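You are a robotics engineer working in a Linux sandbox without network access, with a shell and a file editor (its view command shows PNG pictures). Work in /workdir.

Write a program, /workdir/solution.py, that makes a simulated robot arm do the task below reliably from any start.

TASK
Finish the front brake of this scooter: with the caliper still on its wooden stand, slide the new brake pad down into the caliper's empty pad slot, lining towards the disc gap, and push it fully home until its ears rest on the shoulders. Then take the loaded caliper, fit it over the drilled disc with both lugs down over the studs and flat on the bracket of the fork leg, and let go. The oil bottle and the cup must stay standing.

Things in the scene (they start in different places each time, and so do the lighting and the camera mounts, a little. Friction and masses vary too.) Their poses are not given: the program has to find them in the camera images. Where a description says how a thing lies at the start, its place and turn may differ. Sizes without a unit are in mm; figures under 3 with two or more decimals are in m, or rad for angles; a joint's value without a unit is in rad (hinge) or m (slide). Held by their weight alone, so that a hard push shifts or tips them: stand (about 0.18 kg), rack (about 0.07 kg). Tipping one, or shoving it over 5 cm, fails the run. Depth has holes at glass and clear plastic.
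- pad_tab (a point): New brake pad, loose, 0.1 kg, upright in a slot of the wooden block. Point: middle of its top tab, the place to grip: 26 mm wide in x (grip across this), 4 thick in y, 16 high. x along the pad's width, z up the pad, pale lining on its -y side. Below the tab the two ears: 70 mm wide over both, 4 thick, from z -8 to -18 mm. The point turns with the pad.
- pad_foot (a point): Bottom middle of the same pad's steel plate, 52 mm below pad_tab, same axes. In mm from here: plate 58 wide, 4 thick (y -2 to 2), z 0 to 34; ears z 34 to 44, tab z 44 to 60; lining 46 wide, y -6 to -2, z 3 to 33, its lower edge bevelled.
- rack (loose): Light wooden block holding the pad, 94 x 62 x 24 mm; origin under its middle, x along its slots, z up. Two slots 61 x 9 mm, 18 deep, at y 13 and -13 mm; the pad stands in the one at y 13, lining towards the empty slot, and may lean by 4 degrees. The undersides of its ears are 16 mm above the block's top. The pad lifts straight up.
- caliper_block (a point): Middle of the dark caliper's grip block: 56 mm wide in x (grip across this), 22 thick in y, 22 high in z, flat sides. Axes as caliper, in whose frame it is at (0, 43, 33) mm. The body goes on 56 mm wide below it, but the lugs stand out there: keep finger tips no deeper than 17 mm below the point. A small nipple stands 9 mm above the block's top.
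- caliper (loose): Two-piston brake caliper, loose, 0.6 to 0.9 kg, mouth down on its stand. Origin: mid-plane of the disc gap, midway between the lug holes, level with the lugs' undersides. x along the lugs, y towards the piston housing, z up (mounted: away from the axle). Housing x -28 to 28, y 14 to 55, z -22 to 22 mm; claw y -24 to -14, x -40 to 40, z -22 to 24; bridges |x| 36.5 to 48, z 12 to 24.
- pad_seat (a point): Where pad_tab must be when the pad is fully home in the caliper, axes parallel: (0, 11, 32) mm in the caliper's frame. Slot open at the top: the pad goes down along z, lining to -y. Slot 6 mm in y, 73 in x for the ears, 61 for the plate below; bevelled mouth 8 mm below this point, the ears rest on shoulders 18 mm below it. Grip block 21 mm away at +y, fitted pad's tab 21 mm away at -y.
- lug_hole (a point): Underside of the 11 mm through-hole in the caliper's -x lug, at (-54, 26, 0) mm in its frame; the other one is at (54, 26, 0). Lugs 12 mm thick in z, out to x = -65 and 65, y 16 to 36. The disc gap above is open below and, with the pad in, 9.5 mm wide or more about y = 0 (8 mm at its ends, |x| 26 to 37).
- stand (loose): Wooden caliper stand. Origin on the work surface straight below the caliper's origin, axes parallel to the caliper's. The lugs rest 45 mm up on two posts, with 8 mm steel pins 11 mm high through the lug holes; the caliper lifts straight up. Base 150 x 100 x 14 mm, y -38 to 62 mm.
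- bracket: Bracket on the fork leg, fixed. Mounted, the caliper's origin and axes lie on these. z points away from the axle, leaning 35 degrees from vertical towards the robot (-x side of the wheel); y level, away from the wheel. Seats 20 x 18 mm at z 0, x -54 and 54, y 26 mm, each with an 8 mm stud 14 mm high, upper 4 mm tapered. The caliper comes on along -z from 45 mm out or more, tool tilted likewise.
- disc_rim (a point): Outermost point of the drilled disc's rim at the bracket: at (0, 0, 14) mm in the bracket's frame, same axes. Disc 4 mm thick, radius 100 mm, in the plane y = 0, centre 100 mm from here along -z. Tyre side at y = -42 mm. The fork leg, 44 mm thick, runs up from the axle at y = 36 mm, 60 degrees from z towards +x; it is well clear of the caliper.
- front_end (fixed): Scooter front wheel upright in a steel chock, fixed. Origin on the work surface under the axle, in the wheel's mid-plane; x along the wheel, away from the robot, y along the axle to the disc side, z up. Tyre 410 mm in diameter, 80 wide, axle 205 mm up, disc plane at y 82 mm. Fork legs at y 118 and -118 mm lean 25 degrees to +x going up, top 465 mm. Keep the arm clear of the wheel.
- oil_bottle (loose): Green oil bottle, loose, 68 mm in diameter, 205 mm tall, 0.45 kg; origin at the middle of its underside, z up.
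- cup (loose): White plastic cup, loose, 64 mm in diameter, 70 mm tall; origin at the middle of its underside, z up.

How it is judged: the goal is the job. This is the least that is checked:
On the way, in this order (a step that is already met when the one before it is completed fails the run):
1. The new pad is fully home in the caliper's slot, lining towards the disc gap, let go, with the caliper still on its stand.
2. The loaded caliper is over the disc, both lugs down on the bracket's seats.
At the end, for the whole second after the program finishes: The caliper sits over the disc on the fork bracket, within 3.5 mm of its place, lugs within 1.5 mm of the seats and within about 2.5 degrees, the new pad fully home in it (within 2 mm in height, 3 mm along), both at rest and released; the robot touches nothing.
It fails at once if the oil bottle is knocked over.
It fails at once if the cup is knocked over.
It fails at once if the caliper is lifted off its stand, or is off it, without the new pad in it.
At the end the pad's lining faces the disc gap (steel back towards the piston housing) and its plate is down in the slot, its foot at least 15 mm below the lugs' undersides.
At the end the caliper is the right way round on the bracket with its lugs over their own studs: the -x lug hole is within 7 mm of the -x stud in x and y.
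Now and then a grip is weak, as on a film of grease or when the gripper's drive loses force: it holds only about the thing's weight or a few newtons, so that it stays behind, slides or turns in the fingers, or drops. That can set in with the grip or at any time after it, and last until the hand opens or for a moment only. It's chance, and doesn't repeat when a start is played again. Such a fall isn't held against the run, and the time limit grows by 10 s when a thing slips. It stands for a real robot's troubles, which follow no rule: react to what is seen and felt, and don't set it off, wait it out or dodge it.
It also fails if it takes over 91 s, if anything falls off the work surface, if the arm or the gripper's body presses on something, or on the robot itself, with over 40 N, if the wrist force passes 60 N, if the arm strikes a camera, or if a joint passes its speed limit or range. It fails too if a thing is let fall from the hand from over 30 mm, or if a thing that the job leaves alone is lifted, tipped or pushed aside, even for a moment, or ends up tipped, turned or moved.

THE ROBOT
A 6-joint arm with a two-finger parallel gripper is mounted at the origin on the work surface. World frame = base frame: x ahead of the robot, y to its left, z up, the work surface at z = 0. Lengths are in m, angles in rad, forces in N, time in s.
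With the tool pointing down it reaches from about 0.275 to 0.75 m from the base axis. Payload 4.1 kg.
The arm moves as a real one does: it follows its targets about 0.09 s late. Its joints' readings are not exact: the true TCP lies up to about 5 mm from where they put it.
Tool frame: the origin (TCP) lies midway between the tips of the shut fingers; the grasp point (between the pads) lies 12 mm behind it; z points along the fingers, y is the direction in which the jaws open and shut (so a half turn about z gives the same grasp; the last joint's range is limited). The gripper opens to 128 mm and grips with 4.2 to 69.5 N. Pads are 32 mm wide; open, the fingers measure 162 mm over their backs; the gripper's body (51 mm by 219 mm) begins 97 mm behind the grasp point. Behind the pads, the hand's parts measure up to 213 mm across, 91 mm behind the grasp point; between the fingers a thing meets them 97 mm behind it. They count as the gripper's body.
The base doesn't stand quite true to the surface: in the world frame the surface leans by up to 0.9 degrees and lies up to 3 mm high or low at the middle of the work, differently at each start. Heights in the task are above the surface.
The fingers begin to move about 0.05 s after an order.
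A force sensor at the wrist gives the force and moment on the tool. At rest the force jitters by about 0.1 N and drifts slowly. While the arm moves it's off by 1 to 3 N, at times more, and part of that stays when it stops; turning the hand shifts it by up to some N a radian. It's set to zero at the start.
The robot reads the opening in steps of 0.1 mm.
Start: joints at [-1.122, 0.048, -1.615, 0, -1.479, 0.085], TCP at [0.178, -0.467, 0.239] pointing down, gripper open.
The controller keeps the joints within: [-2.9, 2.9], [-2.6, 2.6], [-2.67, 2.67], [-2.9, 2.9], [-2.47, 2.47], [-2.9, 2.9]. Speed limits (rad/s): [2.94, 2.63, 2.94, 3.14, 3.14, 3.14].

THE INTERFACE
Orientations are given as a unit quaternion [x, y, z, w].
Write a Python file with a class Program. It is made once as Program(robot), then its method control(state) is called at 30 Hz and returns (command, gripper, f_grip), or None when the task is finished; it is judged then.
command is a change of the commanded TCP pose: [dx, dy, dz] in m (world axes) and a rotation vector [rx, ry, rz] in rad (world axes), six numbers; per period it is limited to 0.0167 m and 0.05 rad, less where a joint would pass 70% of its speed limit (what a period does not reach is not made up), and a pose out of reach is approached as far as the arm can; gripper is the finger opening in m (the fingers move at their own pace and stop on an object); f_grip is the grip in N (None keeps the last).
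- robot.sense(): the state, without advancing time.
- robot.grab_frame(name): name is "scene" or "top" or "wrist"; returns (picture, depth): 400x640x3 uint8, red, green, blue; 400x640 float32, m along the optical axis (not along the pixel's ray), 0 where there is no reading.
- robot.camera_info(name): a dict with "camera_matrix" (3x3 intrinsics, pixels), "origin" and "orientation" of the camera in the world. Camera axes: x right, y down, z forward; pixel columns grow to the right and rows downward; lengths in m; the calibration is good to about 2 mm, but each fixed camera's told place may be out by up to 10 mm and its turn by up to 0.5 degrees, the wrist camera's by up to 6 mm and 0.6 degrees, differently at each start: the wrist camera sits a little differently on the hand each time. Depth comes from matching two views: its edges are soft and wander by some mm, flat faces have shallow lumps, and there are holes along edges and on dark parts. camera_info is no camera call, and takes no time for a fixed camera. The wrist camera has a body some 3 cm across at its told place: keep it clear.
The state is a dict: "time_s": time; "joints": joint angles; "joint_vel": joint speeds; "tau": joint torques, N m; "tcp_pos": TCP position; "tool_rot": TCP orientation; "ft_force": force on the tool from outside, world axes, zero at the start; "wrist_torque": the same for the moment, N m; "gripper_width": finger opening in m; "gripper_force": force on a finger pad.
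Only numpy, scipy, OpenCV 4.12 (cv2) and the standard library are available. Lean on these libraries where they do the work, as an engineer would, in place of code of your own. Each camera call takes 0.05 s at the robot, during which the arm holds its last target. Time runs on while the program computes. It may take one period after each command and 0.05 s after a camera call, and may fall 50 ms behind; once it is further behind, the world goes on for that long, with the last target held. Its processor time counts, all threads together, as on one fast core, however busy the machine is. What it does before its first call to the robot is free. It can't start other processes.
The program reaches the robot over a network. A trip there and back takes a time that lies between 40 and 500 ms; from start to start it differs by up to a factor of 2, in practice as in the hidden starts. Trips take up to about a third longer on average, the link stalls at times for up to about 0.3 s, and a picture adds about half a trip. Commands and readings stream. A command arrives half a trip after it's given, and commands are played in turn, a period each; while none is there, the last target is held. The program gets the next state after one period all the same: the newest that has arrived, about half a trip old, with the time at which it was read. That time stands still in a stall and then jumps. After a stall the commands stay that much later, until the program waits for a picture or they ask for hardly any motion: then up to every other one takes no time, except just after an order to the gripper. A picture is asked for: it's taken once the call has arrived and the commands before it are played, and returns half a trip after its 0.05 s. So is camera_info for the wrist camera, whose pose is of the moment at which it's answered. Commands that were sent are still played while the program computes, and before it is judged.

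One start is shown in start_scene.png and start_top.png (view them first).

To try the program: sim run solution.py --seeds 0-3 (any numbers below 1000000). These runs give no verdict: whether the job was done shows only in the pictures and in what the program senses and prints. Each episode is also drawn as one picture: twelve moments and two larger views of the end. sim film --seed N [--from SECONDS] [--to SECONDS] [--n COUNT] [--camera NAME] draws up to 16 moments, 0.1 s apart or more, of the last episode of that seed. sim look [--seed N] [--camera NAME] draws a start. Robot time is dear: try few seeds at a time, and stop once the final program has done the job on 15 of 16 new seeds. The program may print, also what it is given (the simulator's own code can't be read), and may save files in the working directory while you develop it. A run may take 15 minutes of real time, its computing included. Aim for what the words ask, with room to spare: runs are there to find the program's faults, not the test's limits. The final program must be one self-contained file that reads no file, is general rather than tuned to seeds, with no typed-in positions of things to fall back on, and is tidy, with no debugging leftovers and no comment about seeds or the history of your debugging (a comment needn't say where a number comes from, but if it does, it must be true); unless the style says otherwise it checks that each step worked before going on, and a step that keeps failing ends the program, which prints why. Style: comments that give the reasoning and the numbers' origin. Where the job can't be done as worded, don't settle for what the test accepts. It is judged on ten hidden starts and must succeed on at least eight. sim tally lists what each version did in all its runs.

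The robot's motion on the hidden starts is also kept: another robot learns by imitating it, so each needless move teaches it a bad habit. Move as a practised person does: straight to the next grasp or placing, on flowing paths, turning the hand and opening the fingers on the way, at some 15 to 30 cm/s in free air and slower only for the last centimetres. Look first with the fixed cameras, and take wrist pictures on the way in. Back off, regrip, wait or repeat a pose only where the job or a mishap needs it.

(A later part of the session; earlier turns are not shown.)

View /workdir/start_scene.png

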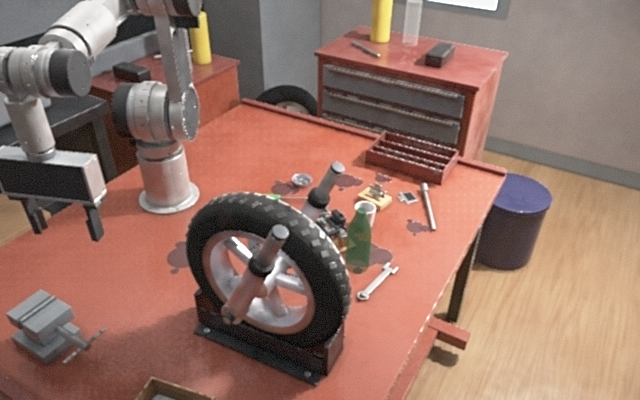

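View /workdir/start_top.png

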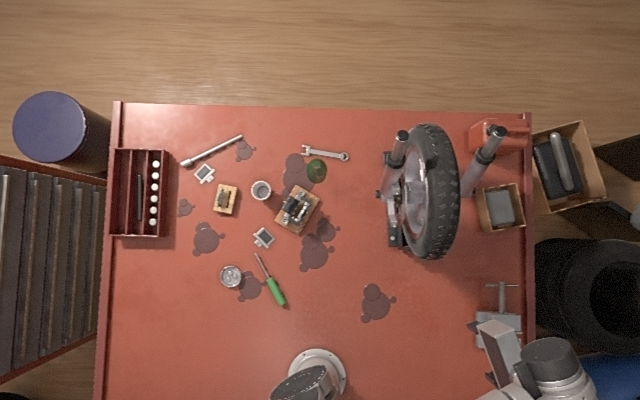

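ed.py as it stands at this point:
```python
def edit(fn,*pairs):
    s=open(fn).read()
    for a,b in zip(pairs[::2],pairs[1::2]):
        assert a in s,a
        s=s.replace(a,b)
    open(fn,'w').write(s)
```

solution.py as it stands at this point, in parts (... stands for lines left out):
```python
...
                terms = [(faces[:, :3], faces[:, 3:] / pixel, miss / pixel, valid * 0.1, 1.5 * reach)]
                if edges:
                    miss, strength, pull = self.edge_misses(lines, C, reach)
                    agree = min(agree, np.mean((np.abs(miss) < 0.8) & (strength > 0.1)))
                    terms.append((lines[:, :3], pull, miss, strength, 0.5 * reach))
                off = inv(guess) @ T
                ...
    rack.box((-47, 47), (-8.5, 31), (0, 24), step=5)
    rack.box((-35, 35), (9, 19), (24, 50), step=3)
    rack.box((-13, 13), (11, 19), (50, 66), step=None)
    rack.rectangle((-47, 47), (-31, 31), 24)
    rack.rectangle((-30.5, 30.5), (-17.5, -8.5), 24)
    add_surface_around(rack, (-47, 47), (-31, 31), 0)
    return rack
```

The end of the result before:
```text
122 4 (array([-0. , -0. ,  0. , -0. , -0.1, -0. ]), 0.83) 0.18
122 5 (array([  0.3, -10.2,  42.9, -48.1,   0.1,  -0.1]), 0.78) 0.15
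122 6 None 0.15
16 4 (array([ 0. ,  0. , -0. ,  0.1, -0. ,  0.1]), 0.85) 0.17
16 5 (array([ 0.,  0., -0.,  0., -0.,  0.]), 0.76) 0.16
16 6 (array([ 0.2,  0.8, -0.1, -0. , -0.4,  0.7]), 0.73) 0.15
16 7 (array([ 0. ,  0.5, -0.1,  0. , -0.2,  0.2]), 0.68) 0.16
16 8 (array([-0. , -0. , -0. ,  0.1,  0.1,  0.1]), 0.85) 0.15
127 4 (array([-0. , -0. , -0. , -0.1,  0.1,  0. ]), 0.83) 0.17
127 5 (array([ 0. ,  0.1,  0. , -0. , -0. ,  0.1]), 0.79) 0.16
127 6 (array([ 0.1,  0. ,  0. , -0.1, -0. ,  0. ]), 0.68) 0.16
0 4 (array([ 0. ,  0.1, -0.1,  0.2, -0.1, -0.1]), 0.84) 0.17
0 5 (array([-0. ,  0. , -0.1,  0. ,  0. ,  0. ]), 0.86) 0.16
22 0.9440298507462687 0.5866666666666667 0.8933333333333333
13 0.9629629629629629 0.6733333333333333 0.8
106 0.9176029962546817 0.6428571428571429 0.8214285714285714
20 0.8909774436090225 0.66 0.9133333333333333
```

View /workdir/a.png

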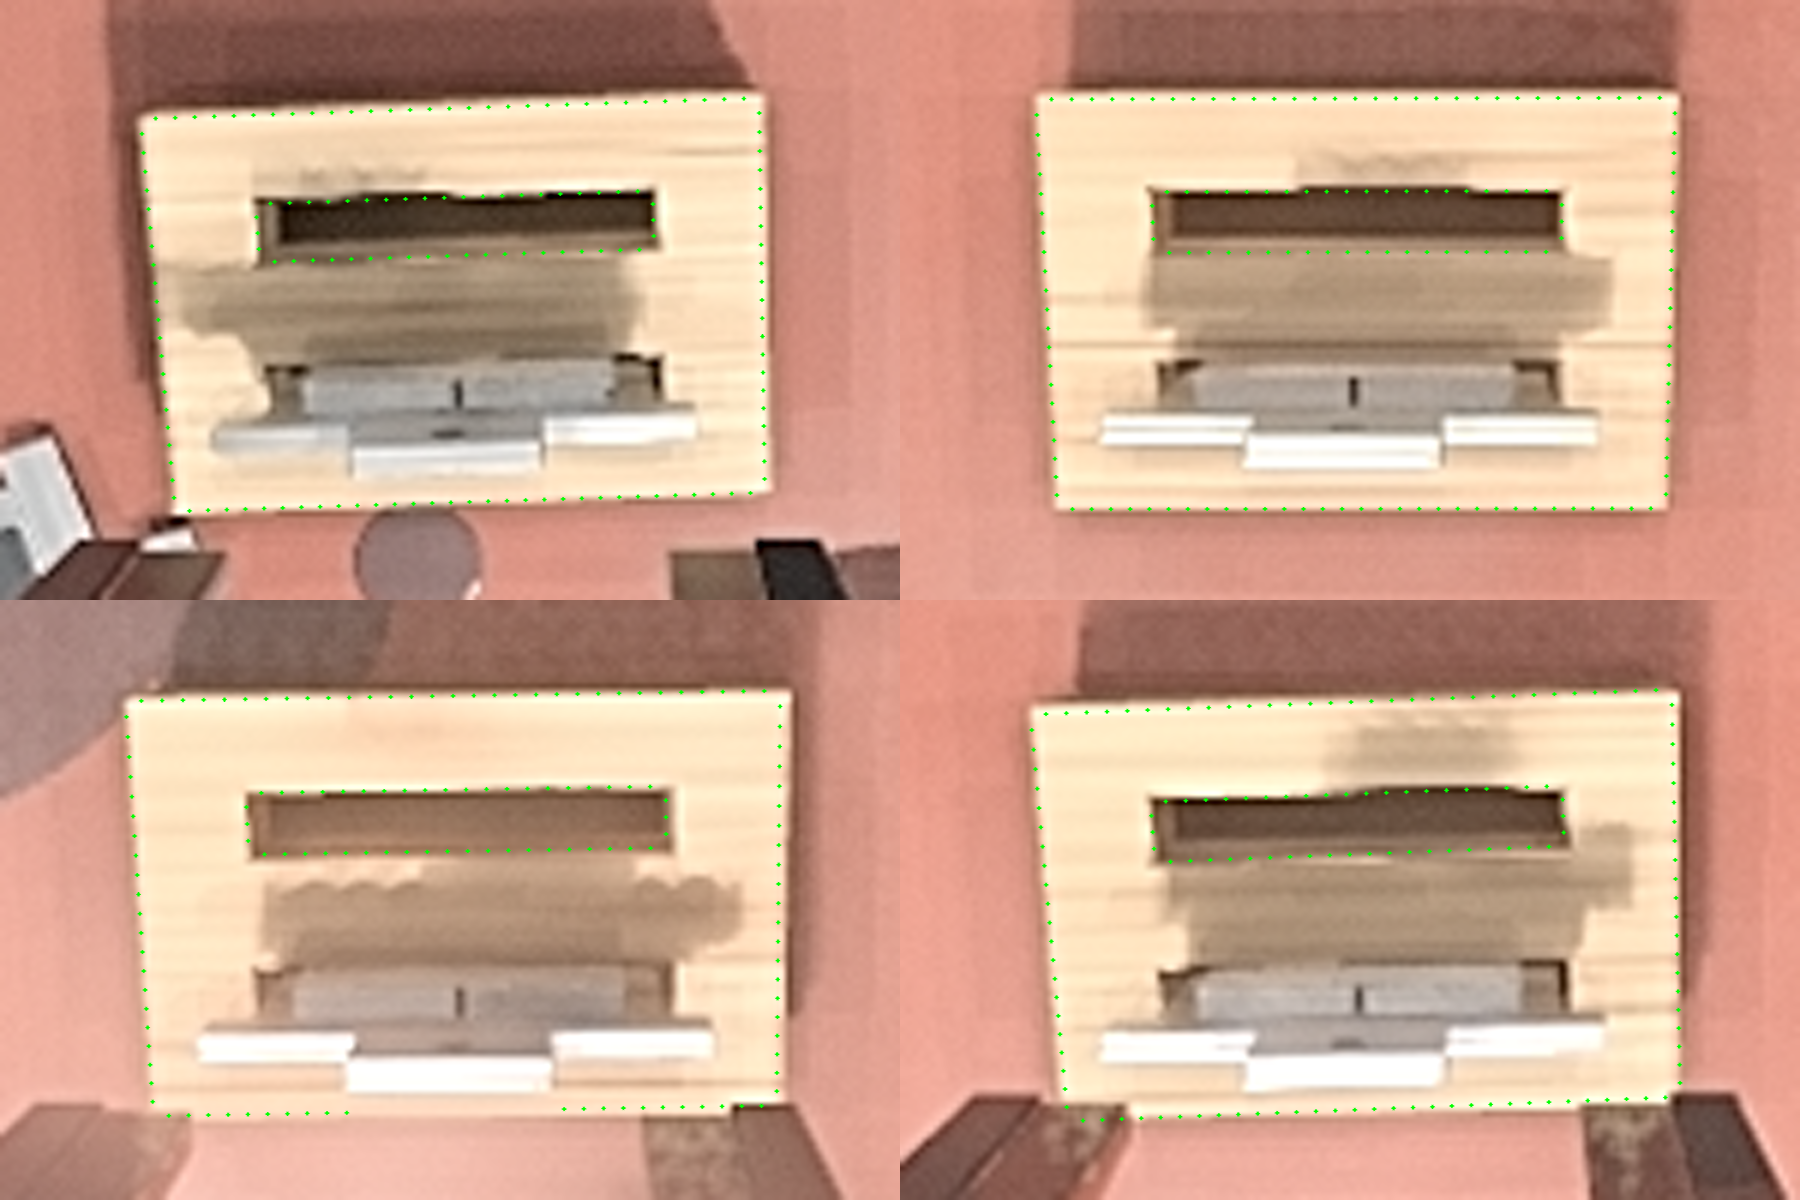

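```bash
cd /workdir; python3 - <<'E'
from ed import edit
edit('things.py','''    rack.rectangle((-47, 47), (-31, 31), 24)
''','''    rack.rectangle((-47.4, 47.4), (-31.4, 31.4), 24)  # the pale wood blooms a little in the picture
''')
edit('geo.py','np.abs(miss) < 0.8)','np.abs(miss) < 1)')
E
cat geo.py things.py arm.py job.py > solution.py; sed -n 330,745p solution.py
```

```bash
cd /workdir; cat arm.py job.py
```

```text


# --------------------------------------------------------------------- things
# Sizes are the task's unless marked "measured": those come from wrist close-ups.

def hand_shape(opening):
    """The fingers and the near rim of the gripper's body, in the tool frame (measured)."""
    hand, half = Shape(), opening / MM / 2
    for s in (-1, 1):
        face, joint, back = s * half, s * (half + 9), s * (half + 15.5)
        hand.box((-14.4, 14.4), (face, joint), (-57.8, 0), step=None)
        hand.box((-15.5, 15.5), (joint, back), (-103, 0), step=None)
        hand.line((15.5, s * (half + 17.6), -80), (15.5, back, 0), (15.5, joint, 0))
        hand.line((14.4, joint, 0), (14.4, face, 0))
        hand.line((14.4, joint, -57.8), (14.4, face, -57.8))
        hand.line((-14.4, face, 0), (-14.4, face, -45))
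        hand.add_faces(grid([-8, 6, 8, 10, 12], [face + s * 5, face + s * 6.5], [-57.8]), (0, 0, -1))
    hand.box((-25.3, 25.3), (-109, 109), (-150, -116), step=7, margin=9)
    hand.line((25.3, -half, -116), (25.3, half, -116))
    return hand


def pad_shape(face_step):
    """The new pad, in the frame of pad_tab."""
    pad = Shape()
    pad.box((-13, 13), (-2, 2), (-8, 8), face_step, margin=1.5)  # tab
    pad.box((-35, 35), (-2, 2), (-18, -8), face_step, margin=1.5)  # ears
    pad.box((-29, 29), (-2, 2), (-52, -18), step=None)  # plate
    pad.box((-23, 23), (-6, -2), (-49, -19), step=None)  # lining; its bevel starts near z -47
    pad.rectangle((-13, 13), (-2, 2), 8)
    for s in (-1, 1):
        pad.line((s * 13, -2, -8), (s * 35, -2, -8), (s * 35, 2, -8), (s * 13, 2, -8))
        pad.line((s * 35, -2, -8), (s * 35, -2, -18), (s * 29, -2, -18), (s * 29, -2, -52),
                 (s * 23, -2, -52))
    pad.line((-23, -6, -19), (23, -6, -19), (23, -6, -47), (-23, -6, -47), (-23, -6, -19))
    return pad


def add_surface_around(shape, x, y, z):
    """Bare work surface 12 mm outside a footprint: it makes depth tell size and turn."""
    ring = Shape()
    ring.rectangle(np.add(x, (-12, 12)), np.add(y, (-12, 12)), z)
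    shape.add_faces(ring.edges[:, :3] / MM, (0, 0, 1))


def rack_shape():
    """The rack; the pad in it and the empty slot tell its front from its back."""
    rack = Shape()
    rack.box((-47, 47), (-31, -17.5), (0, 24), step=5)
    rack.box((-47, 47), (-8.5, 31), (0, 24), step=5)
    rack.box((-35, 35), (9, 19), (24, 50), step=3)
    rack.box((-13, 13), (11, 19), (50, 66), step=None)
    rack.rectangle((-47.4, 47.4), (-31.4, 31.4), 24)  # the pale wood blooms a little in the picture
    rack.rectangle((-30.5, 30.5), (-17.5, -8.5), 24)
    add_surface_around(rack, (-47, 47), (-31, 31), 0)
    return rack


def caliper_shape():
    caliper = Shape()
    caliper.box((-28, 28), (14, 50.4), (-22, 22))  # housing: measured, only its
    caliper.box((-26, 26), (50.4, 55), (-17, 8))  # piston covers reach y 55
    caliper.box((-28, 28), (32, 54), (22, 44), margin=4)  # grip block, rounded edges
    caliper.box((-40, 40), (-24, -14), (-22, 24))  # claw
    caliper.box((-13, 13), (-12, -8), (0, 40), step=None)  # tab of the fitted pad
    for s in (-1, 1):
        caliper.box((s * 36.5, s * 48), (-24, 20), (12, 24))  # bridge; its end at y 20 is measured
        caliper.box((s * 28, s * 65), (16, 36), (0, 12))  # lug
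        caliper.line((0, -24, 24), (s * 48, -24, 24), (s * 48, 20, 24), (s * 36.5, 20, 24),
                     (s * 36.5, -14, 24), (s * 26, -14, 24))
        caliper.line((s * 48, 16, 12), (s * 65, 16, 12), (s * 65, 36, 12), (s * 28, 36, 12))
        caliper.circle((s * 54, 26, 12), (0, 0, 1), 5.5)
    return caliper


def stand_shape():
    """The caliper together with the base of its stand, in the caliper's frame."""
    stand = caliper_shape()
    stand.box((-75, 75), (-38, 62), (-45, -31), step=8)
    stand.rectangle((-75, 75), (-38, 62), -31)
    add_surface_around(stand, (-75, 75), (-38, 62), -45)
    return stand


AXLE = np.array([0, 0, -86.0])  # in the bracket's frame, mm
LEG = np.array([np.sin(60 * DEG), 0, np.cos(60 * DEG)])


def fork_shape():
    """Seats, disc and fork leg, in the bracket's frame.

    The seats are bright metal in front of bright metal. The disc's rim, the leg's outline
    and its dark collar hold the fit where the seats' edges are faint.
    """
    fork, foot = Shape(), AXLE + (0, 36, 0)
    for x in (-54, 54):
        flat = (x - 9, x + 9), (17.8, 34.2)  # measured: the seat without its rounded rim
        fork.box(*flat, (-35, 0), step=None)
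        fork.rectangle(*flat, 0)
        fork.box((x - 4, x + 4), (22, 30), (0, 12), step=None)  # stud
        fork.add_faces((x, 26, 0) + 7 * spokes((0, 0, 1), 20), (0, 0, 1))
    fork.rod(foot + 25 * LEG, foot + 160 * LEG, 22)
    fork.rod(foot + 195 * LEG, foot + 265 * LEG, 15)  # upper tube, measured
    for along in (166, 186.7):  # the collar's ends, measured
        fork.circle(foot + along * LEG, LEG, 24.5, facing=np.cross(LEG, (0, 1, 0)))
    for y in (-2, 2):
        fork.circle(AXLE + (0, y, 0), (0, 1, 0), 100, facing=(0, 0, 1))
    return fork


def wheel_shape():
    """Tyre (its section is measured) and fork legs, in the bracket's frame."""
    wheel, out = Shape(), spokes((0, 1, 0), 120)
    for y, radius, slope in ((5, 203, 0), (16, 202, 12), (27, 196, 40), (35, 188, 55), (40, 165, 90)):
        for s in (-1, 1):
            wheel.add_faces(AXLE + (0, s * y - 82, 0) + radius * out,
                            np.cos(slope * DEG) * out + (0, s * np.sin(slope * DEG), 0))
    for y in (36, -200):
        foot = AXLE + (0, y, 0)
        wheel.rod(foot + 25 * LEG, foot + 160 * LEG, 22, step=9)
        wheel.rod(foot + 195 * LEG, foot + 265 * LEG, 15, step=9)
    return wheel


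def front_end_points():
    """Points all over the front end for clearance checks, in the bracket's frame."""
    rest = Shape()
    rest.rod(AXLE, AXLE + (0, 58, 0), 24)  # the leg's foot, measured
    rest.rod(AXLE + (0, 58, 0), AXLE + (0, 73, 0), 13)  # axle nut, measured
    rest.box((-64, -44), (17, 35), (-35, 14), step=6)  # the seat that stands free, with its stud
    return np.vstack([rest.faces, WHEEL.faces, FORK.edges])[:, :3]


def bottle_points():
    bottle = Shape()
    bottle.rod((0, 0, 0), (0, 0, 150), 34, step=8)
    bottle.rod((0, 0, 150), (0, 0, 205), 22, step=8)  # it narrows to a neck; estimated from pictures
    return bottle.faces[:, :3]


def hand_bulk():
    """What may run into things above the fingers, in the tool frame."""
    bulk = Shape()
    bulk.box((-26, 26), (-110, 110), (-190, -103), step=None)  # the gripper's body
    bulk.box((48, 92), (-4, 40), (-214, -170), step=None)  # the camera, with its mount's error
    bulk.box((-42, 42), (-42, 42), (-340, -190), step=None)  # flange and wrist joint,
    bulk.box((-90, 90), (-55, 55), (-445, -340), step=None)  # estimated from pictures
    return bulk


PAD = pad_shape(face_step=2)
HELD_PAD = pad_shape(face_step=None)  # in free air its depth blurs into the far background
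RACK, CALIPER, STAND = rack_shape(), caliper_shape(), stand_shape()
FORK, WHEEL, HAND_BULK = fork_shape(), wheel_shape(), hand_bulk()
FRONT_END, BOTTLE = front_end_points(), bottle_points()

# Plate and lining (8 mm) nearly fill the slot at y 13, so the plate's middle is near y 14.5.
PAD_IN_RACK = shift(0, 14.5, 24 + 16 + 18)
PAD_IN_CALIPER = shift(0, 11, 32)
BLOCK_IN_CALIPER = shift(0, 43, 33)
CALIPER_ON_STAND = shift(z=45)
BRACKET_ON_FRONT_END = shift(0, 82, 205) @ turn(y=-35) @ shift(z=86)


class Failure(Exception):
    """A step that can't be completed; the message says why."""


class Mishap(Exception):
    """An attempt that went wrong in a way that another attempt may mend."""


# ------------------------------------------------------------- finding things

class Surface:
    """The work surface as one picture shows it: a large plane gives tilt and height far
    better than the small things standing on it do."""

    def __init__(self, view):
        points = view.cloud(stride=5).reshape(-1, 3)
        points = points[(np.abs(points[:, 2]) < 25 * MM) & (norm(points[:, :2], axis=1) < 0.85)]
        for _ in range(5):
            terms = np.c_[points[:, :2], np.ones(len(points))]
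            self.plane = np.linalg.lstsq(terms, points[:, 2], rcond=None)[0]
            heights = self.height(points)
            points = points[np.abs(heights) < 2.5 * heights.std()]

    def height(self, points):
        return points[..., 2] - points[..., :2] @ self.plane[:2] - self.plane[2]

    def frame(self, xy, yaw):
        """The frame of a thing standing on the surface."""
        a, b, c = self.plane
        return pose((*xy, a * xy[0] + b * xy[1] + c), (b, -a, 0)) @ pose(rotvec=(0, 0, yaw))

    def under(self, T):
        return self.frame(T[:2, 3], np.arctan2(T[1, 0], T[0, 0]))


def blobs(mask, least_pixels):
    count, labels, stats, _ = cv2.connectedComponentsWithStats(
        cv2.morphologyEx(mask.astype(np.uint8), cv2.MORPH_CLOSE, np.ones((3, 3))))
    return [mask & (labels == k) for k in range(1, count) if stats[k, cv2.CC_STAT_AREA] >= least_pixels]


def footprint(points):
    """Middle, yaw of the long side (pointing away from the robot), length and width."""
    middle, sides, angle = cv2.minAreaRect(points[:, :2].astype(np.float32))
    yaw = angle * DEG + (sides[1] > sides[0]) * np.pi / 2
    return np.array(middle), (yaw + np.pi / 2) % np.pi - np.pi / 2, max(sides), min(sides)


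class Layout:
    """Rough poses from the top camera: good to 2 cm, enough to aim the wrist camera."""

    def __init__(self, view, tcp):
        self.view, self.surface, self.points = view, Surface(view), view.cloud()
        self.height = self.surface.height(self.points)
        xy = self.points[..., :2]
        # Keep to what is within reach and is not the arm, which lies over the line base-TCP.
        on_arm = np.clip(xy @ tcp[:2] / (tcp[:2] @ tcp[:2]), 0, 1)[..., None] * tcp[:2]
        self.height[(norm(xy - on_arm, axis=-1) < 0.17) | (norm(xy, axis=-1) > 0.95)] = np.nan

        # Largest first, each taken out once found: neighbours run together in this picture.
        self.bracket = self.find("wheel", WHEEL, BRACKET_ON_FRONT_END,
                                 above=340, top=(380, 440), length=(240, 360), swing=5)
        tall = cv2.dilate((self.height > 130 * MM).astype(np.uint8), np.ones((5, 5)))
        self.height[tall > 0] = np.nan
        self.take_out(self.front_end, 240, 100)
        self.caliper = self.find("caliper", STAND, CALIPER_ON_STAND,
                                 above=35, top=(60, 115), length=(80, 170), swing=180)
        self.take_out(self.caliper @ shift(y=12), 83, 58)
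        self.rack = self.find("rack", RACK, np.eye(4), above=13, top=(20, 65), length=(70, 125), swing=20)
        self.bottle = self.find_bottle()

    def take_out(self, middle, half_x, half_y):
        inside = np.abs(apply(inv(middle), self.points)[..., :2]) < np.array([half_x, half_y]) * MM
        self.height[inside.all(-1)] = np.nan

    def find(self, name, shape, on_surface, above, top, length, swing):
        """Best match among the blobs standing out `above` the surface whose top and length
        (all mm) are in range, trying turns up to `swing` degrees from the blob's long side."""
        best, best_score = None, 0.4
        for blob in blobs(self.height > above * MM, 100):
            middle, yaw, long_side, _ = footprint(self.points[blob])
            if not (length[0] < long_side / MM < length[1]
                    and top[0] < np.percentile(self.height[blob], 95) / MM < top[1]):
                continue
            T = self.surface.frame(middle, yaw) @ on_surface
            T = self.view.search(shape, T, 24, 6, np.arange(-swing, swing + 1, min(swing, 10)), edges=False)
            about_vertical = 0.1 + 10 * np.abs(on_surface[2, :3])
            T, _ = self.view.fit(shape, T, 20, about_vertical, (3, 2, 1.5), edges=False)
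            if len(shape.edges):
                T = self.view.search(shape, T, 9, 1.5, np.arange(-10, 11, 2))
            miss, valid = self.view.face_misses(self.view.visible_faces(shape, T), inv(self.view.camera) @ T)
            score = np.mean(np.abs(miss[valid]) < 8 * MM)  # twice this camera's depth noise
            if score > best_score:
                best, best_score = T, score
        if best is None:
            raise Failure(f"the top camera doesn't show the {name}")
        return best

    def find_bottle(self):
        """The clear bottle is a green hole in the depth; returns its x, y, or None."""
        # It is 20 pixels wide; the holes along depth edges are much narrower.
        wide = cv2.morphologyEx((self.view.depth == 0).astype(np.uint8), cv2.MORPH_OPEN, np.ones((11, 11)))
        redness = cv2.cvtColor(self.view.picture, cv2.COLOR_RGB2Lab)[..., 1]
        holes = blobs(wide > 0, 250)
        if not holes:
            return None
        v, u = np.nonzero(min(holes, key=lambda hole: np.percentile(redness[hole], 10)))
        eye = self.view.camera[:3, 3]
        ray = self.view.camera[:3, :3] @ inv(self.view.matrix) @ (u.mean(), v.mean(), 1)
        return (eye + ray * (0.09 - eye[2]) / ray[2])[:2]  # its bulk is about 9 cm up

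    def correct(self, rough, fine, surface):
        """Move everything by the error that the wrist camera found for one thing, and stand
        it on the surface seen there: the top camera's error is nearly the same all over."""
        error = pose((*(fine - rough)[:2, 3], 0))
        self.rack = surface.under(error @ self.rack)
        self.caliper = surface.under(error @ self.caliper) @ CALIPER_ON_STAND
        place = (error @ self.bracket)[:2, 3]  # seen up there; don't let a change of tilt move it
        self.bracket = surface.under(error @ self.front_end) @ BRACKET_ON_FRONT_END
        self.bracket[:2, 3] = place
        if self.bottle is not None:
            self.bottle = self.bottle + error[:2, 3]

    @property
    def front_end(self):
        return self.bracket @ inv(BRACKET_ON_FRONT_END)

    def clearance(self, tool):
        """Distance from the hand at this pose to the things tall enough to meet its body."""
        points = apply(self.bracket, FRONT_END)
        if self.bottle is not None:
            points = np.vstack([points, BOTTLE + (*self.bottle, 0)])
        return HAND_BULK.distance(apply(inv(tool), points))

    def away_from_wheel(self, T, least):
        """The pose, moved sideways if it is nearer than `least` mm to the wheel's mid-plane."""
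        lack = least * MM - (inv(self.front_end) @ T)[1, 3]
        return pose(max(lack, 0) * self.front_end[:3, 1]) @ T

    def past_wheel(self, T):
        """The pose, moved to where the hand crosses the wheel's plane 12 cm off the tyre.

        That is in front of the tyre, or higher up around it if the gap to the robot is so
        narrow that the gripper's body would come near the shoulder.
        """
        for rise in range(5, 50, 5):
            position = (self.front_end @ shift(0, 10, 205) @ turn(y=rise) @ shift(-205 - 120))[:3, 3]
            if position[0] > 0.25 or norm(position[:2]) > 0.32:
                break
        return pose(position, rotvec_of(T))

    def around_bottle(self, a, b):
        """A waypoint, in a list, if the way from a to b passes the bottle too closely."""
        if self.bottle is None:
            return []
        room = 0.12  # the bottle's radius, half a pad, and 5 cm for errors and the rounded corner
        way = (b - a)[:2, 3]
        share = (self.bottle - a[:2, 3]) @ way / (way @ way + 1e-9)
        aside = a[:2, 3] + share * way - self.bottle
        if not 0 < share < 1 or norm(aside) > room:
            return []
        return [pose((*(room - norm(aside)) * unit(aside), 0)) @ between(a, b, share)]


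def calibrate_mount(view, opening):
    """The wrist camera's true pose on the hand, from how it sees the hand itself.

    `view` has the told mount as its pose, which may be out by 6 mm: more than any fit allows.
    """
    hand = hand_shape(opening)
    T, _ = view.fit(hand, np.eye(4), 5, 0.1, (12, 8, 4), edges=False)
    T = view.search(hand, T, 7, 0.5, [0])
    T, agree = view.fit(hand, T, 4, 0.4, (4, 3, 2, 1.5, 1, 1))
    if agree < 0.5:
        raise Failure("the wrist camera doesn't show the fingers where they should be")
    return inv(T) @ view.camera


# Share of a shape's features that must agree with the picture. Right fits measured 0.7 to 1;
# glints and shadows hide the rest.
FOUND = 0.55
CLOSE_IN = (2, 1.5, 1, 1)  # reaches for a fit that starts from a grid search


def locate_standing(view, name, shape, guess):
    """Fine pose of a thing whose height and tilt are already known from the surface."""
    T = view.search(shape, guess, 30, 3, np.arange(-12, 13, 4), edges=False)
    T = view.search(shape, T, 5, 1, np.arange(-4, 5))
    T, agree = view.fit(shape, T, np.array([3, 3, 0.2]), np.array([0.03, 0.03, 2]), CLOSE_IN)
    if agree < FOUND:
        raise Mishap(f"the wrist camera doesn't show the {name}")
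    return T


def locate_bracket(view, guess):
    """The surface gives the bracket's height and tilt, so only level errors are searched."""
    level = turn(y=35)
    T = view.search(FORK, guess, 28, 2, np.arange(-2, 3), plane=level)
    T = view.search(FORK, T, 6, 1, np.arange(-2, 2.1, 0.5), plane=level)
    T, agree = view.fit(FORK, T, 4, np.array([0.5, 0.2, 1]), (4, 3, 3, 2, *CLOSE_IN))
    if agree < FOUND:
        raise Mishap("the wrist camera doesn't show the bracket")
    return T


def locate_pad(view, shape, guess, heights, slack_mm, lean_deg):
    """The pad at one of `heights` (mm along its z) from the guess, or None.

    It is too thin for depth to find, so fits start from each height in turn.
    """
    best, best_agree = None, FOUND
    for height in heights:
        T, agree = view.fit(shape, guess @ shift(z=height), np.array(slack_mm),
                            np.array([lean_deg, 0.3, 0.7]), (3, *CLOSE_IN))
        if agree > best_agree:
            best, best_agree = T, agree + 0.1  # earlier heights are likelier: beat them clearly
    return best


def best_caliper(view, starts):
    """The best fit of the caliper from several starting poses; None if none holds."""
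    best, best_agree = None, FOUND
    for T in starts:
        T, _ = view.fit(CALIPER, T, 8, 10, (8, 5, 3), edges=False)
        T = view.search(CALIPER, T, 11, 1, np.arange(-6, 7, 2))
        T, agree = view.fit(CALIPER, T, 3, 3, (2, *CLOSE_IN))
        if agree > best_agree and len(view.visible(CALIPER, T, CALIPER.edges)) > len(CALIPER.edges) / 3:
            best, best_agree = T, agree
    return best


def combinations(shifts, turns):
    """Every shift (mm) with every turn (degrees), as an array of poses."""
    shifts, turns = np.array([shift(*s) for s in shifts]), np.array([turn(*t) for t in turns])
    return (shifts[:, None] @ turns).reshape(-1, 4, 4)


# A caliper that gives in the fingers slides along them and swings, claw down, about its block.
SLIPS = BLOCK_IN_CALIPER @ combinations(grid([-8, 0, 8], range(-12, 13, 6), range(-18, 7, 6)),
                                        grid(range(-10, 61, 10), [0], [0])) @ inv(BLOCK_IN_CALIPER)
# A fallen one may face any way, but can be taken again only if it lies roughly upright.
FALLS = combinations(grid([-10, 0, 10], [-10, 0, 10], [-26, -14]),
                     grid(range(-40, 61, 20), [-20, 0, 20], range(0, 360, 15))) @ shift(0, -18, -5)


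def locate_caliper(view, guess):
    return best_caliper(view, view.rank(CALIPER, guess @ SLIPS)[:2])


def locate_fallen_caliper(view, front_end):
    """Search the grey heaps on the work surface, away from the chock and the robot's base."""
    points = view.cloud()
```

```text


# --------------------------------------------------------------------- motion

PERIOD = 1 / 30
FAST, NEAR = 0.28, 0.09  # m/s in free air, and for the last centimetres to a grip
LEVER = 0.22  # m of path that a radian of turn counts for: 1.3 rad/s at full speed
STIFFNESS = 12 / MM  # N/m with which the arm presses on an obstacle (measured)
WRIST_TURN = 2.8  # rad; the last joint stops at 2.9
TOOL_DOWN = pose(rotvec=(np.pi, 0, 0))


def to_coordinates(T):
    """A tool pose as position, tilt from straight down and yaw, for interpolation.

    The last joint's angle is about the base's bearing minus the yaw, so the yaw is counted
    from the bearing: any turn then goes the way round that the joint allows.
    """
    axis = np.cross((0, 0, -1), T[:3, 2])
    tilt = unit(axis) * np.arctan2(norm(axis), -T[2, 2])
    level = pose(rotvec=-tilt) @ T
    bearing = np.arctan2(T[1, 3], T[0, 3])
    yaw = (np.arctan2(level[1, 0], level[0, 0]) - bearing + np.pi) % (2 * np.pi) - np.pi
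    return np.r_[T[:3, 3], LEVER * tilt[:2], LEVER * (bearing + np.clip(yaw, -WRIST_TURN, WRIST_TURN))]


def from_coordinates(q):
    return pose(q[:3], (*q[3:5] / LEVER, 0)) @ pose(rotvec=(0, 0, q[5] / LEVER)) @ TOOL_DOWN


def between(a, b, share):
    return from_coordinates((1 - share) * to_coordinates(a) + share * to_coordinates(b))


def acceleration(speed):
    """The arm strays about 1 mm from its path per 0.1 m/s^2 (measured). So it may change
    speed briskly only while it is fast and far from things, and eases into every stop."""
    return min(0.04 + 3.5 * speed, 0.6)


def reachable(speed, distance):
    return np.sqrt(speed**2 + 2 * acceleration(speed) * distance)


def plan_path(start, legs, end_speed):
    """Coordinates for each period along legs of (coordinates, speed, corner radius).

    Corners are rounded with Bezier curves and the speed changes gradually, so
    the hand flows through the waypoints instead of stopping at them.
    """
    corners = [start] + [leg[0] for leg in legs]
    points, limits = [start], [0.0]
    u = np.sin(np.linspace(0, np.pi / 2, 61)[1:, None]) ** 2  # dense at the ends, where it is slow
    for k, (corner, speed, radius) in enumerate(legs):
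        before, after = corners[k] - corner, corners[min(k + 2, len(legs))] - corner
        radius = min(radius, norm(points[-1] - corner), 0.6 * norm(after))
        enter, leave = corner + radius * unit(before), corner + radius * unit(after)
        points += list(points[-1] + u * (enter - points[-1]))
        points += list((1 - u) ** 2 * enter + 2 * u * (1 - u) * corner + u**2 * leave)
        limits += [speed] * len(u) + list(np.linspace(speed, legs[min(k + 1, len(legs) - 1)][1], len(u)))
    points, speeds = np.array(points), np.array(limits)
    distinct = np.r_[True, norm(np.diff(points, axis=0), axis=1) > 1e-8]
    points, speeds = points[distinct], speeds[distinct]
    if len(points) < 3:
        return points
    lengths = norm(np.diff(points, axis=0), axis=1)
    bend = 2 * norm(np.diff(unit(np.diff(points, axis=0)), axis=0), axis=1) / (lengths[1:] + lengths[:-1])
    speeds[1:-1] = np.minimum(speeds[1:-1], np.sqrt(acceleration(NEAR) / (bend + 1e-9)))
    speeds[-1] = end_speed
    for k in range(len(lengths)):  # setting off may be twice as brisk as arriving
        speeds[k + 1] = min(speeds[k + 1], reachable(speeds[k], 2 * lengths[k]))
    for k in reversed(range(len(lengths))):
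        speeds[k] = min(speeds[k], reachable(speeds[k + 1], lengths[k]))
    times = np.r_[0, np.cumsum(2 * lengths / (speeds[1:] + speeds[:-1]))]
    ticks = np.linspace(0, times[-1], int(np.ceil(times[-1] / PERIOD)) + 1)[1:]
    return np.column_stack([np.interp(ticks, times, column) for column in points.T])


class Arm:
    """Moves, grips and wrist pictures, as generators that yield one command a period."""

    def __init__(self, robot, state):
        self.robot, self.state = robot, state
        self.history = deque([state], maxlen=30)
        self.command = self.tool  # the sum of all commands sent
        self.sag = np.zeros(6)  # command minus reading at rest, in path coordinates
        self.last_held = self.tool  # where the fingers last shut on a thing, or lost it
        self.reaction = 0.7  # s from a touch until the arm answers; look() measures it
        self.opening, self.grip, self.held_width = state["gripper_width"], None, None
        info = robot.camera_info("wrist")
        self.matrix = info["camera_matrix"]
        told = inv(self.tool) @ from_quat(info["origin"], info["orientation"])
        self.mount = calibrate_mount(View(*robot.grab_frame("wrist"), self.matrix, told), self.opening)

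    def update(self, state):
        if state["time_s"] > self.state["time_s"]:
            self.history.append(state)
        self.state = state

    @property
    def tool(self):
        """The tool's pose as last read."""
        return from_quat(self.state["tcp_pos"], self.state["tool_rot"])

    @property
    def target(self):
        """Where the tool will come to rest once the commands sent are played."""
        return from_coordinates(to_coordinates(self.command) - self.sag)

    @property
    def holding(self):
        return self.held_width is not None

    def recent(self, key, count):
        return np.array([state[key] for state in list(self.history)[-count:]])

    def force(self, count):
        return self.recent("ft_force", count).mean(0)

    def step(self, q=None):
        """The command that takes the tool to coordinates q, or holds it where it is."""
        goal = self.command if q is None else from_coordinates(q + self.sag)
        change = np.r_[goal[:3, 3] - self.command[:3, 3], rotvec_of(goal @ inv(self.command))]
        self.command = goal
        return change, self.opening, self.grip

    def hold(self, seconds):
        for _ in range(round(seconds / PERIOD)):
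            yield self.step()

    def path(self, legs, end_speed=0.0):
        legs = [(to_coordinates(T), speed, radius * MM) for T, speed, radius in legs]
        return plan_path(to_coordinates(self.target), legs, end_speed)

    def move(self, *legs, opening=None):
        """Follow legs of (tool pose, speed, corner radius in mm); brake if the load is lost.

        The fingers go to `opening` (mm) on the way, once they are 5 mm clear of the start.
        """
        path = self.path(legs)
        for k, q in enumerate(path):
            if opening and (norm(q - path[0]) > 5 * MM or k == len(path) - 1):
                self.opening = opening * MM
            yield self.step(q)
            if self.lost_grip():
                for tick in k + np.cumsum(np.linspace(0.9, 0.1, 9)):
                    yield self.step(np.array([np.interp(tick, np.arange(len(path)), c) for c in path.T]))
                self.report_loss()
            if self.holding and self.is_weak() and norm((self.target - self.last_held)[:3, 3]) < 10 * MM:
                # Still on its pins or in its slot: put it back rather than carry it off weakly.
                self.held_width = None
                yield from self.move((self.last_held, NEAR, 0))
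                raise Mishap("the grip lost its force")

    def is_weak(self):
        """A sound grip reads within 1 N of its order; weak ones read about half or less."""
        return self.state["gripper_force"] < 0.7 * self.grip

    def report_loss(self):
        self.opening, self.held_width = self.held_width + 10 * MM, None
        self.last_held = self.tool
        raise Mishap("it slipped out of the fingers")

    def lost_grip(self):
        """The fingers close in on the place of a thing that has left them."""
        return self.holding and self.state["gripper_width"] < self.held_width - 4 * MM

    def look(self):
        """A wrist picture, taken once the arm (0.09 s late) has caught up."""
        yield from self.hold(0.17)
        asked = self.state["time_s"]
        picture, depth = self.robot.grab_frame("wrist")
        self.update(self.robot.sense())
        trip = (self.state["time_s"] - asked - 0.05) / 1.5  # a picture takes 1.5 trips and 0.05 s
        self.reaction = np.clip(trip + 0.15, 0.3, self.reaction)  # plus arm lag and force averaging
        self.sag = to_coordinates(self.command) - to_coordinates(self.tool)
        view = View(picture, depth, self.matrix, self.tool @ self.mount)
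        view.blockers.append((hand_shape(self.state["gripper_width"]), self.tool))
        return view

    def close(self, grip, width):
        """Shut the fingers with `grip` N on a thing that should be `width` mm wide."""
        self.opening, self.grip, self.last_held = 0.0, grip, self.target
        for _ in range(60):
            yield self.step()
            widths = self.recent("gripper_width", 3) / MM
            if np.ptp(widths) < 0.15 and widths[-1] < width + 3:
                break
        if abs(widths[-1] - width) > 3:
            raise Mishap(f"the fingers stopped at {widths[-1]:.1f} mm instead of {width}")
        if self.is_weak():
            raise Mishap(f"the fingers press with only {self.state['gripper_force']:.0f} N")
        self.held_width = self.state["gripper_width"]

    def release(self, width):
        """Open 10 mm wider than a thing `width` mm wide, and wait until it is free."""
        self.opening, self.held_width = (width + 10) * MM, None
        for _ in range(90):
            if self.state["gripper_width"] > (width + 1) * MM:
                return
            yield self.step()
        raise Failure("the fingers don't open")

    def insert(self, seat, grip, stages, push):
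        """Lower a held thing along -z of `seat` until that pushes back with `push` N.

        `grip` is the tool's pose in the thing's frame, `stages` are (height in mm, speed down
        to it). From there on, up to 6 mm past the seat, it creeps, so that the late reaction
        adds only about 16 N. The push is then taken off again, or the opening fingers would drag
        things along. Returns the height in mm at which the thing stopped.
        """
        free, up = self.force(1), seat[:3, 2]
        stages = [*stages, (-6, self.feeling_speed(16))]
        legs = [(seat @ shift(z=height) @ grip, speed, 0 if k else 12) for k, (height, speed) in enumerate(stages)]
        give = np.zeros(6)
        for q in self.path(legs):
            yield self.step(q + give)
            force = self.force(2) - free
            if force @ up > push or norm(force) > 2 * push or self.lost_grip():
                break
            # Give way to bevels and tapers; the sensor's own error in motion is up to 3 N.
            side = force - (force @ up) * up
            give[:3] += unit(side) * max(norm(side) - 3, 0) / STIFFNESS * PERIOD / (2 * self.reaction)
        stop = to_coordinates(pose(0.7 * MM * up) @ self.tool)
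        height = (inv(seat) @ self.tool @ inv(grip))[2, 3] / MM
        for q in np.linspace(to_coordinates(self.target), stop, 4)[1:]:
            yield self.step(q)
        if self.lost_grip():
            self.report_loss()
        yield from self.hold(0.1)
        return height

    def feeling_speed(self, extra_force):
        """The speed at which a touch grows by `extra_force` N before the arm stops."""
        return extra_force / STIFFNESS / self.reaction


# -------------------------------------------------------------------- the job

ATTEMPTS = 4  # per step; more would not fit into the time allowed
TAB_WIDTH, BLOCK_WIDTH = 26, 56  # mm
MARGIN = 20  # mm by which the fingers open wider than what they go for
PAD_FORCE = 30  # N: ample for 0.1 kg, and a pad that jams slides in the fingers
CALIPER_FORCE = 65  # N: its weight hangs to one side of the block and twists the grip

# Jaws across a thing's x, camera on its -y side: from there it sees the lining of the held
# pad, and the claw, bridges and lugs of the held caliper.
GRIP_AXES = turn(z=-90) @ TOOL_DOWN


def pad_grip(lean):
    """The tool in the pad's frame, leaning `lean` degrees towards +y.

    The tips stay 4 mm above the ears. In the caliper the 32 mm fingers have 40 mm between
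    the fitted pad's tab and the block; leaning, they are set back and up to stay centred.
    """
    return shift(0, -lean / 8, -4 + lean / 10) @ turn(x=-lean) @ GRIP_AXES


def caliper_grip(lean):
    """The tool in the caliper's frame: tips 15 mm past the block's middle (17 are allowed)."""
    return BLOCK_IN_CALIPER @ turn(x=-lean) @ shift(z=-15) @ GRIP_AXES


def tilt_of(T):
    """Degrees by which a frame's z is off the vertical line."""
    return np.arccos(min(abs(T[2, 2]), 1)) / DEG


def raised(thing, height):
    """A thing lifted by `height` mm: along its pins or studs, or straight up if it has toppled."""
    return thing @ shift(z=height) if thing[2, 2] > np.cos(45 * DEG) else shift(z=height) @ thing


class Program:
    def __init__(self, robot):
        self.robot, self.steps, self.arm, self.layout = robot, None, None, None
        self.grip = None  # the tool's pose in the frame of the thing held last
        self.pad_at_slot = False  # whether the pad has been brought down to the caliper
        self.caliper = None  # its pose as the last picture showed it; None once it is disturbed
        self.taken_from = None  # where the caliper was gripped, until it has been sought there

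    def control(self, state):
        try:
            if self.steps is None:
                self.steps = self.job(state)
            else:
                self.arm.update(state)
            return next(self.steps, None)
        except Failure as reason:
            print(f"Giving up: {reason}.")
            return None

    def job(self, state):
        info = self.robot.camera_info("top")
        camera = from_quat(info["origin"], info["orientation"])
        top = View(*self.robot.grab_frame("top"), info["camera_matrix"], camera)
        self.layout = Layout(top, state["tcp_pos"])
        self.arm = Arm(self.robot, self.robot.sense())
        yield from self.attempt("fitting the pad", self.fit_pad)
        yield from self.attempt("mounting the caliper", self.mount_caliper)
        print("Done: the caliper is on the bracket, with the new pad home in it.")

    def attempt(self, name, step):
        """Each step carries on from wherever a mishap has left things."""
        for _ in range(ATTEMPTS):
            try:
                return (yield from step())
            except Mishap as reason:
                print(f"Mishap at {self.arm.state['time_s']:.1f} s while {name}: {reason}.")
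        raise Failure(f"{name} went wrong {ATTEMPTS} times")

    def choose_grip(self, thing, grip_at, most_lean):
        """The most upright grip that keeps the hand 15 mm clear of things on its way down.

        The stand can be so near the wheel that the gripper's long body or the camera would
        come down on the fork. The jaws are flat, so the hand may lean away about their axis.
        """
        grips = [grip for grip in map(grip_at, range(0, most_lean + 1, 4))
                 if (thing @ grip)[2, 2] < -np.cos(55 * DEG)]
        best, best_worth = None, -np.inf
        for grip in sorted(grips, key=lambda grip: tilt_of(thing @ grip)):
            free = min(self.layout.clearance(raised(thing, h) @ grip) for h in (0, 40, 80)) / MM
            # A degree moves the body by 2 mm; it is worth it if 0.5 mm of that is room gained.
            worth = min(free, 15) - 0.5 * tilt_of(thing @ grip)
            if free > -4 and worth > best_worth:  # the rough poses may be 4 mm too gloomy
                best, best_worth = grip, worth
            if free > 15:
                break
        if best is None:
            raise Failure("the hand can't get at the caliper where it lies")
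        return best

    # The pad

    def fit_pad(self):
        arm = self.arm
        if not arm.holding and not self.pad_at_slot:
            pad = yield from self.look_at_rack()
            yield from self.take_pad(pad)
        if arm.holding:
            yield from self.insert_pad()
        yield from arm.release(TAB_WIDTH)
        # This picture, on the way to the grip block, also serves for taking the caliper.
        view = yield from self.look_at_caliper(self.layout.caliper)
        pad, proud = self.pad_in_caliper(view)
        if proud > 1.5:
            yield from self.take_pad(pad)
            raise Mishap(f"it stands {proud:.1f} mm proud")

    def look_at_rack(self):
        """Stop 6 cm above the tab, set back so that the fingers don't hide it; find the pad."""
        arm, layout = self.arm, self.layout
        yield from arm.release(TAB_WIDTH)
        above = layout.rack @ PAD_IN_RACK @ shift(0, 8, 60) @ GRIP_AXES
        legs = [(above, FAST, 0)]
        if (inv(layout.front_end) @ arm.target)[1, 3] < 0:
            legs.insert(0, (layout.past_wheel(between(arm.target, above, 0.2)), FAST, 120))
        yield from arm.move(*legs, opening=TAB_WIDTH + MARGIN)

        view = yield from arm.look()
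        surface = Surface(view)
        rack = locate_standing(view, "rack", RACK, surface.under(layout.rack))
        rack = view.rank(RACK, np.array([rack, rack @ turn(z=180)]))[0]  # too fine for the top camera
        layout.correct(layout.rack, rack, surface)
        layout.rack = rack
        pad = locate_pad(view, PAD, rack @ PAD_IN_RACK, [0], slack_mm=(1.5, 3, 0.2), lean_deg=2)
        if pad is None:
            raise Mishap("the pad doesn't stand in its rack")
        return pad

    def take_pad(self, pad):
        # Leaning by more than 20 degrees, the fingers would not fit beside the grip block.
        self.grip = self.choose_grip(self.layout.caliper @ PAD_IN_CALIPER, pad_grip, 20)
        yield from self.arm.move((raised(pad, 30) @ self.grip, FAST, 15), (pad @ self.grip, NEAR, 0),
                                 opening=TAB_WIDTH + MARGIN)
        yield from self.arm.close(PAD_FORCE, TAB_WIDTH)

    def insert_pad(self):
        arm, layout = self.arm, self.layout
        # 85 mm above its seat the pad's foot is 110 mm up, over the nipple (98) and the cup (70).
        above = layout.caliper @ PAD_IN_CALIPER @ shift(0, 8, 85) @ self.grip
        pad = arm.target @ inv(self.grip)
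        climb = (above - arm.target)[2, 3] / MM
        out, top = raised(pad, min(climb, 22)) @ self.grip, shift(z=climb) @ arm.target
        detour = [(via, FAST, 80) for via in layout.around_bottle(top, above)]
        yield from arm.move((out, NEAR, 3), (top, FAST, 50), *detour, (above, FAST, 0))

        view = yield from arm.look()
        # Seen from the camera, lower and further forward look alike; only lower is likely.
        pad = locate_pad(view, HELD_PAD, arm.tool @ inv(self.grip), [0, -4, -8],
                         slack_mm=(0.2, 0.3, 2), lean_deg=2)
        if pad is None:
            raise Mishap("the wrist camera doesn't show the pad in the fingers")
        self.grip = inv(pad) @ arm.tool
        view.blockers.append((PAD, pad))
        surface = Surface(view)
        caliper = locate_standing(view, "caliper", CALIPER, surface.under(layout.caliper) @ CALIPER_ON_STAND)
        layout.correct(layout.caliper, caliper, surface)
        layout.caliper, self.pad_at_slot = caliper, True

        # The foot meets the slot's mouth 44 mm above the seat: feel the way through that.
        stages = [(62, FAST), (45.5, NEAR), (38, arm.feeling_speed(40)), (1.5, 0.028)]
        height = yield from arm.insert(caliper @ PAD_IN_CALIPER, self.grip, stages, push=6)
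        # Within 10 mm the ears are in the slot and it is safe to let go: the pad may just have
        # slid down in the fingers, and the next picture tells.
        if height > 10:
            raise Mishap(f"it stuck {height:.0f} mm above its seat")

    def pad_in_caliper(self, view):
        """The new pad's pose in the picture, and by how many mm it stands above its seat."""
        seat = self.caliper @ PAD_IN_CALIPER
        view.blockers.append((CALIPER, self.caliper))
        pad = locate_pad(view, PAD, seat, [0, 5, 10], slack_mm=(1, 1, 3), lean_deg=1)
        if pad is None:
            pad = locate_pad(view, PAD, seat, range(15, 45, 5), slack_mm=(1, 3, 3), lean_deg=3)
        if pad is None:
            self.caliper = None
            raise Mishap("the wrist camera doesn't show the pad in its slot")
        return pad, (inv(seat) @ pad)[2, 3] / MM

    # The caliper

    def mount_caliper(self):
        arm = self.arm
        if not arm.holding:
            if self.caliper is None:
                view = yield from self.find_caliper_again()
                if self.is_finished(view):
                    return
            yield from self.take_caliper()
        yield from self.seat_caliper()
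        yield from arm.release(BLOCK_WIDTH)
        view = yield from self.look_at_bracket()
        if self.caliper is None or not self.is_finished(view):
            raise Mishap("it doesn't sit on the bracket with the pad home")

    def look_at_caliper(self, guess, short=40):
        """Stop `short` mm before the grip (40 is just above the nipple); find the caliper."""
        arm = self.arm
        above = raised(guess, short) @ self.choose_grip(guess, caliper_grip, 48)
        legs = [(above, FAST, 0)]
        climb = (above - arm.target)[2, 3] / MM
        if climb > 10:  # out from beside the block first
            legs.insert(0, (shift(z=climb - 6) @ arm.target, NEAR, 15))
        yield from arm.move(*legs, opening=BLOCK_WIDTH + MARGIN)
        view = yield from arm.look()
        self.caliper = locate_caliper(view, guess)
        if self.caliper is None:
            raise Mishap("the wrist camera doesn't show the caliper")
        return view

    def take_caliper(self):
        caliper = self.taken_from = self.caliper
        self.caliper = None
        self.grip = self.choose_grip(caliper, caliper_grip, 48)
        yield from self.arm.move((raised(caliper, 32) @ self.grip, NEAR, 6), (caliper @ self.grip, NEAR, 0))
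        yield from self.arm.close(CALIPER_FORCE, BLOCK_WIDTH)

    def seat_caliper(self):
        arm, layout = self.arm, self.layout
        # 55 mm out the caliper clears disc and studs; 80 mm to the side, where it comes from
        # anyway, the camera sees the seats past it.
        beside = layout.bracket @ shift(0, 80, 55) @ caliper_grip(0)
        caliper = arm.target @ inv(self.grip)
        if self.at_bracket():
            depth = 55 - (inv(layout.bracket) @ caliper)[2, 3] / MM
            legs = [(pose(max(depth, 0) * MM * layout.bracket[:3, 2]) @ arm.target, NEAR, 12)]
        else:
            off_pins = raised(caliper, 35) @ self.grip
            legs = [(off_pins, NEAR, 15), (self.climb_point(off_pins, beside), FAST, 100)]
        yield from arm.move(*legs, (beside, FAST, 0))

        view = yield from arm.look()
        view.blockers.append((CALIPER, self.held_caliper(view)))
        layout.bracket = locate_bracket(view, layout.bracket)

        # The disc enters the gap 36 mm out, with 2 mm or more to spare on each side. The studs'
        # tips meet the lugs 14 mm out: feel the way from there.
        stages = [(55, FAST), (15.5, 0.03), (1, arm.feeling_speed(34))]
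        # Aim a little downhill, where it will slide to anyway once let go.
        height = yield from arm.insert(layout.bracket @ shift(x=-0.6), self.grip, stages, push=9)
        if abs(height) > 2:  # stuck, or it has moved in the fingers since the picture
            view = yield from arm.look()
            if not self.is_seated(self.held_caliper(view)):
                raise Mishap(f"it stopped {height:.0f} mm above the seats")

    def held_caliper(self, view):
        caliper = locate_caliper(view, self.arm.tool @ inv(self.grip))
        if caliper is None:
            raise Mishap("the wrist camera doesn't show the caliper in the fingers")
        self.grip = inv(caliper) @ self.arm.tool
        return caliper

    def climb_point(self, low, high):
        """Waypoint between the work surface and the bracket: the height is gained or lost
        well to the side of the axle nut, which reaches 15 cm from the wheel's mid-plane."""
        via = self.layout.away_from_wheel(between(low, high, 0.25), 270)
        via[2, 3] = high[2, 3] - 40 * MM
        return via

    def at_bracket(self):
        return norm((inv(self.layout.bracket @ caliper_grip(0)) @ self.arm.target)[:3, 3]) < 0.11

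    def look_at_bracket(self):
        """Draw the open hand back along the studs, to 7 cm from the grip, and look."""
        arm, bracket = self.arm, self.layout.bracket
        back = 70 * MM - (inv(bracket) @ arm.target)[2, 3] + caliper_grip(0)[2, 3]
        yield from arm.move((pose(back * bracket[:3, 2]) @ arm.target, FAST, 0), opening=BLOCK_WIDTH + MARGIN)
        view = yield from arm.look()
        self.caliper = locate_caliper(view, bracket)
        return view

    def find_caliper_again(self):
        """After a slip it may be on the bracket, back on its stand, or on the work surface."""
        arm, layout = self.arm, self.layout
        yield from arm.release(BLOCK_WIDTH)
        place, self.taken_from = self.taken_from, None
        if self.at_bracket():
            view = yield from self.look_at_bracket()
            if self.caliper is not None:
                return view
        elif place is not None and norm((arm.last_held - place @ self.grip)[:3, 3]) < 0.08:
            # It stayed behind. Stop higher than usual, as it may stand on top of the pins.
            return (yield from self.look_at_caliper(place, short=70))
        # Look down on where it was lost: finger tips higher than the bottle, and 10 cm to the
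        # side, which puts that place in the middle of what the hand leaves of the picture.
        overview = layout.front_end
        overview[:3, 3] = *arm.last_held[:2, 3], 0.26
        overview = layout.away_from_wheel(overview @ shift(y=100) @ GRIP_AXES, 270)
        if arm.target[2, 3] > overview[2, 3]:
            first = layout.away_from_wheel(arm.target, 270)
        else:
            first = shift(z=min(60, (overview - arm.target)[2, 3] / MM)) @ arm.target
        yield from arm.move((first, FAST, 30), (overview, FAST, 0), opening=BLOCK_WIDTH + MARGIN)
        view = yield from arm.look()
        caliper = locate_caliper(view, layout.caliper)
        if caliper is None:
            caliper = locate_fallen_caliper(view, layout.front_end)
        if caliper is None:
            raise Failure("the caliper has fallen where the wrist camera doesn't find it")
        return (yield from self.look_at_caliper(caliper))

    def is_seated(self, caliper):
        """On the sloping seats it slides 1.5 mm until the studs hold it, and the two pictures
        compared differ by up to 2 mm more. A lug on top of a stud would be 14 mm high."""
        off = inv(self.layout.bracket) @ caliper
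        return norm(off[:2, 3]) < 5 * MM and abs(off[2, 3]) < 2 * MM and tilt_of(off) < 2

    def is_finished(self, view):
        _, proud = self.pad_in_caliper(view)
        return proud < 1.5 and self.is_seated(self.caliper)
```

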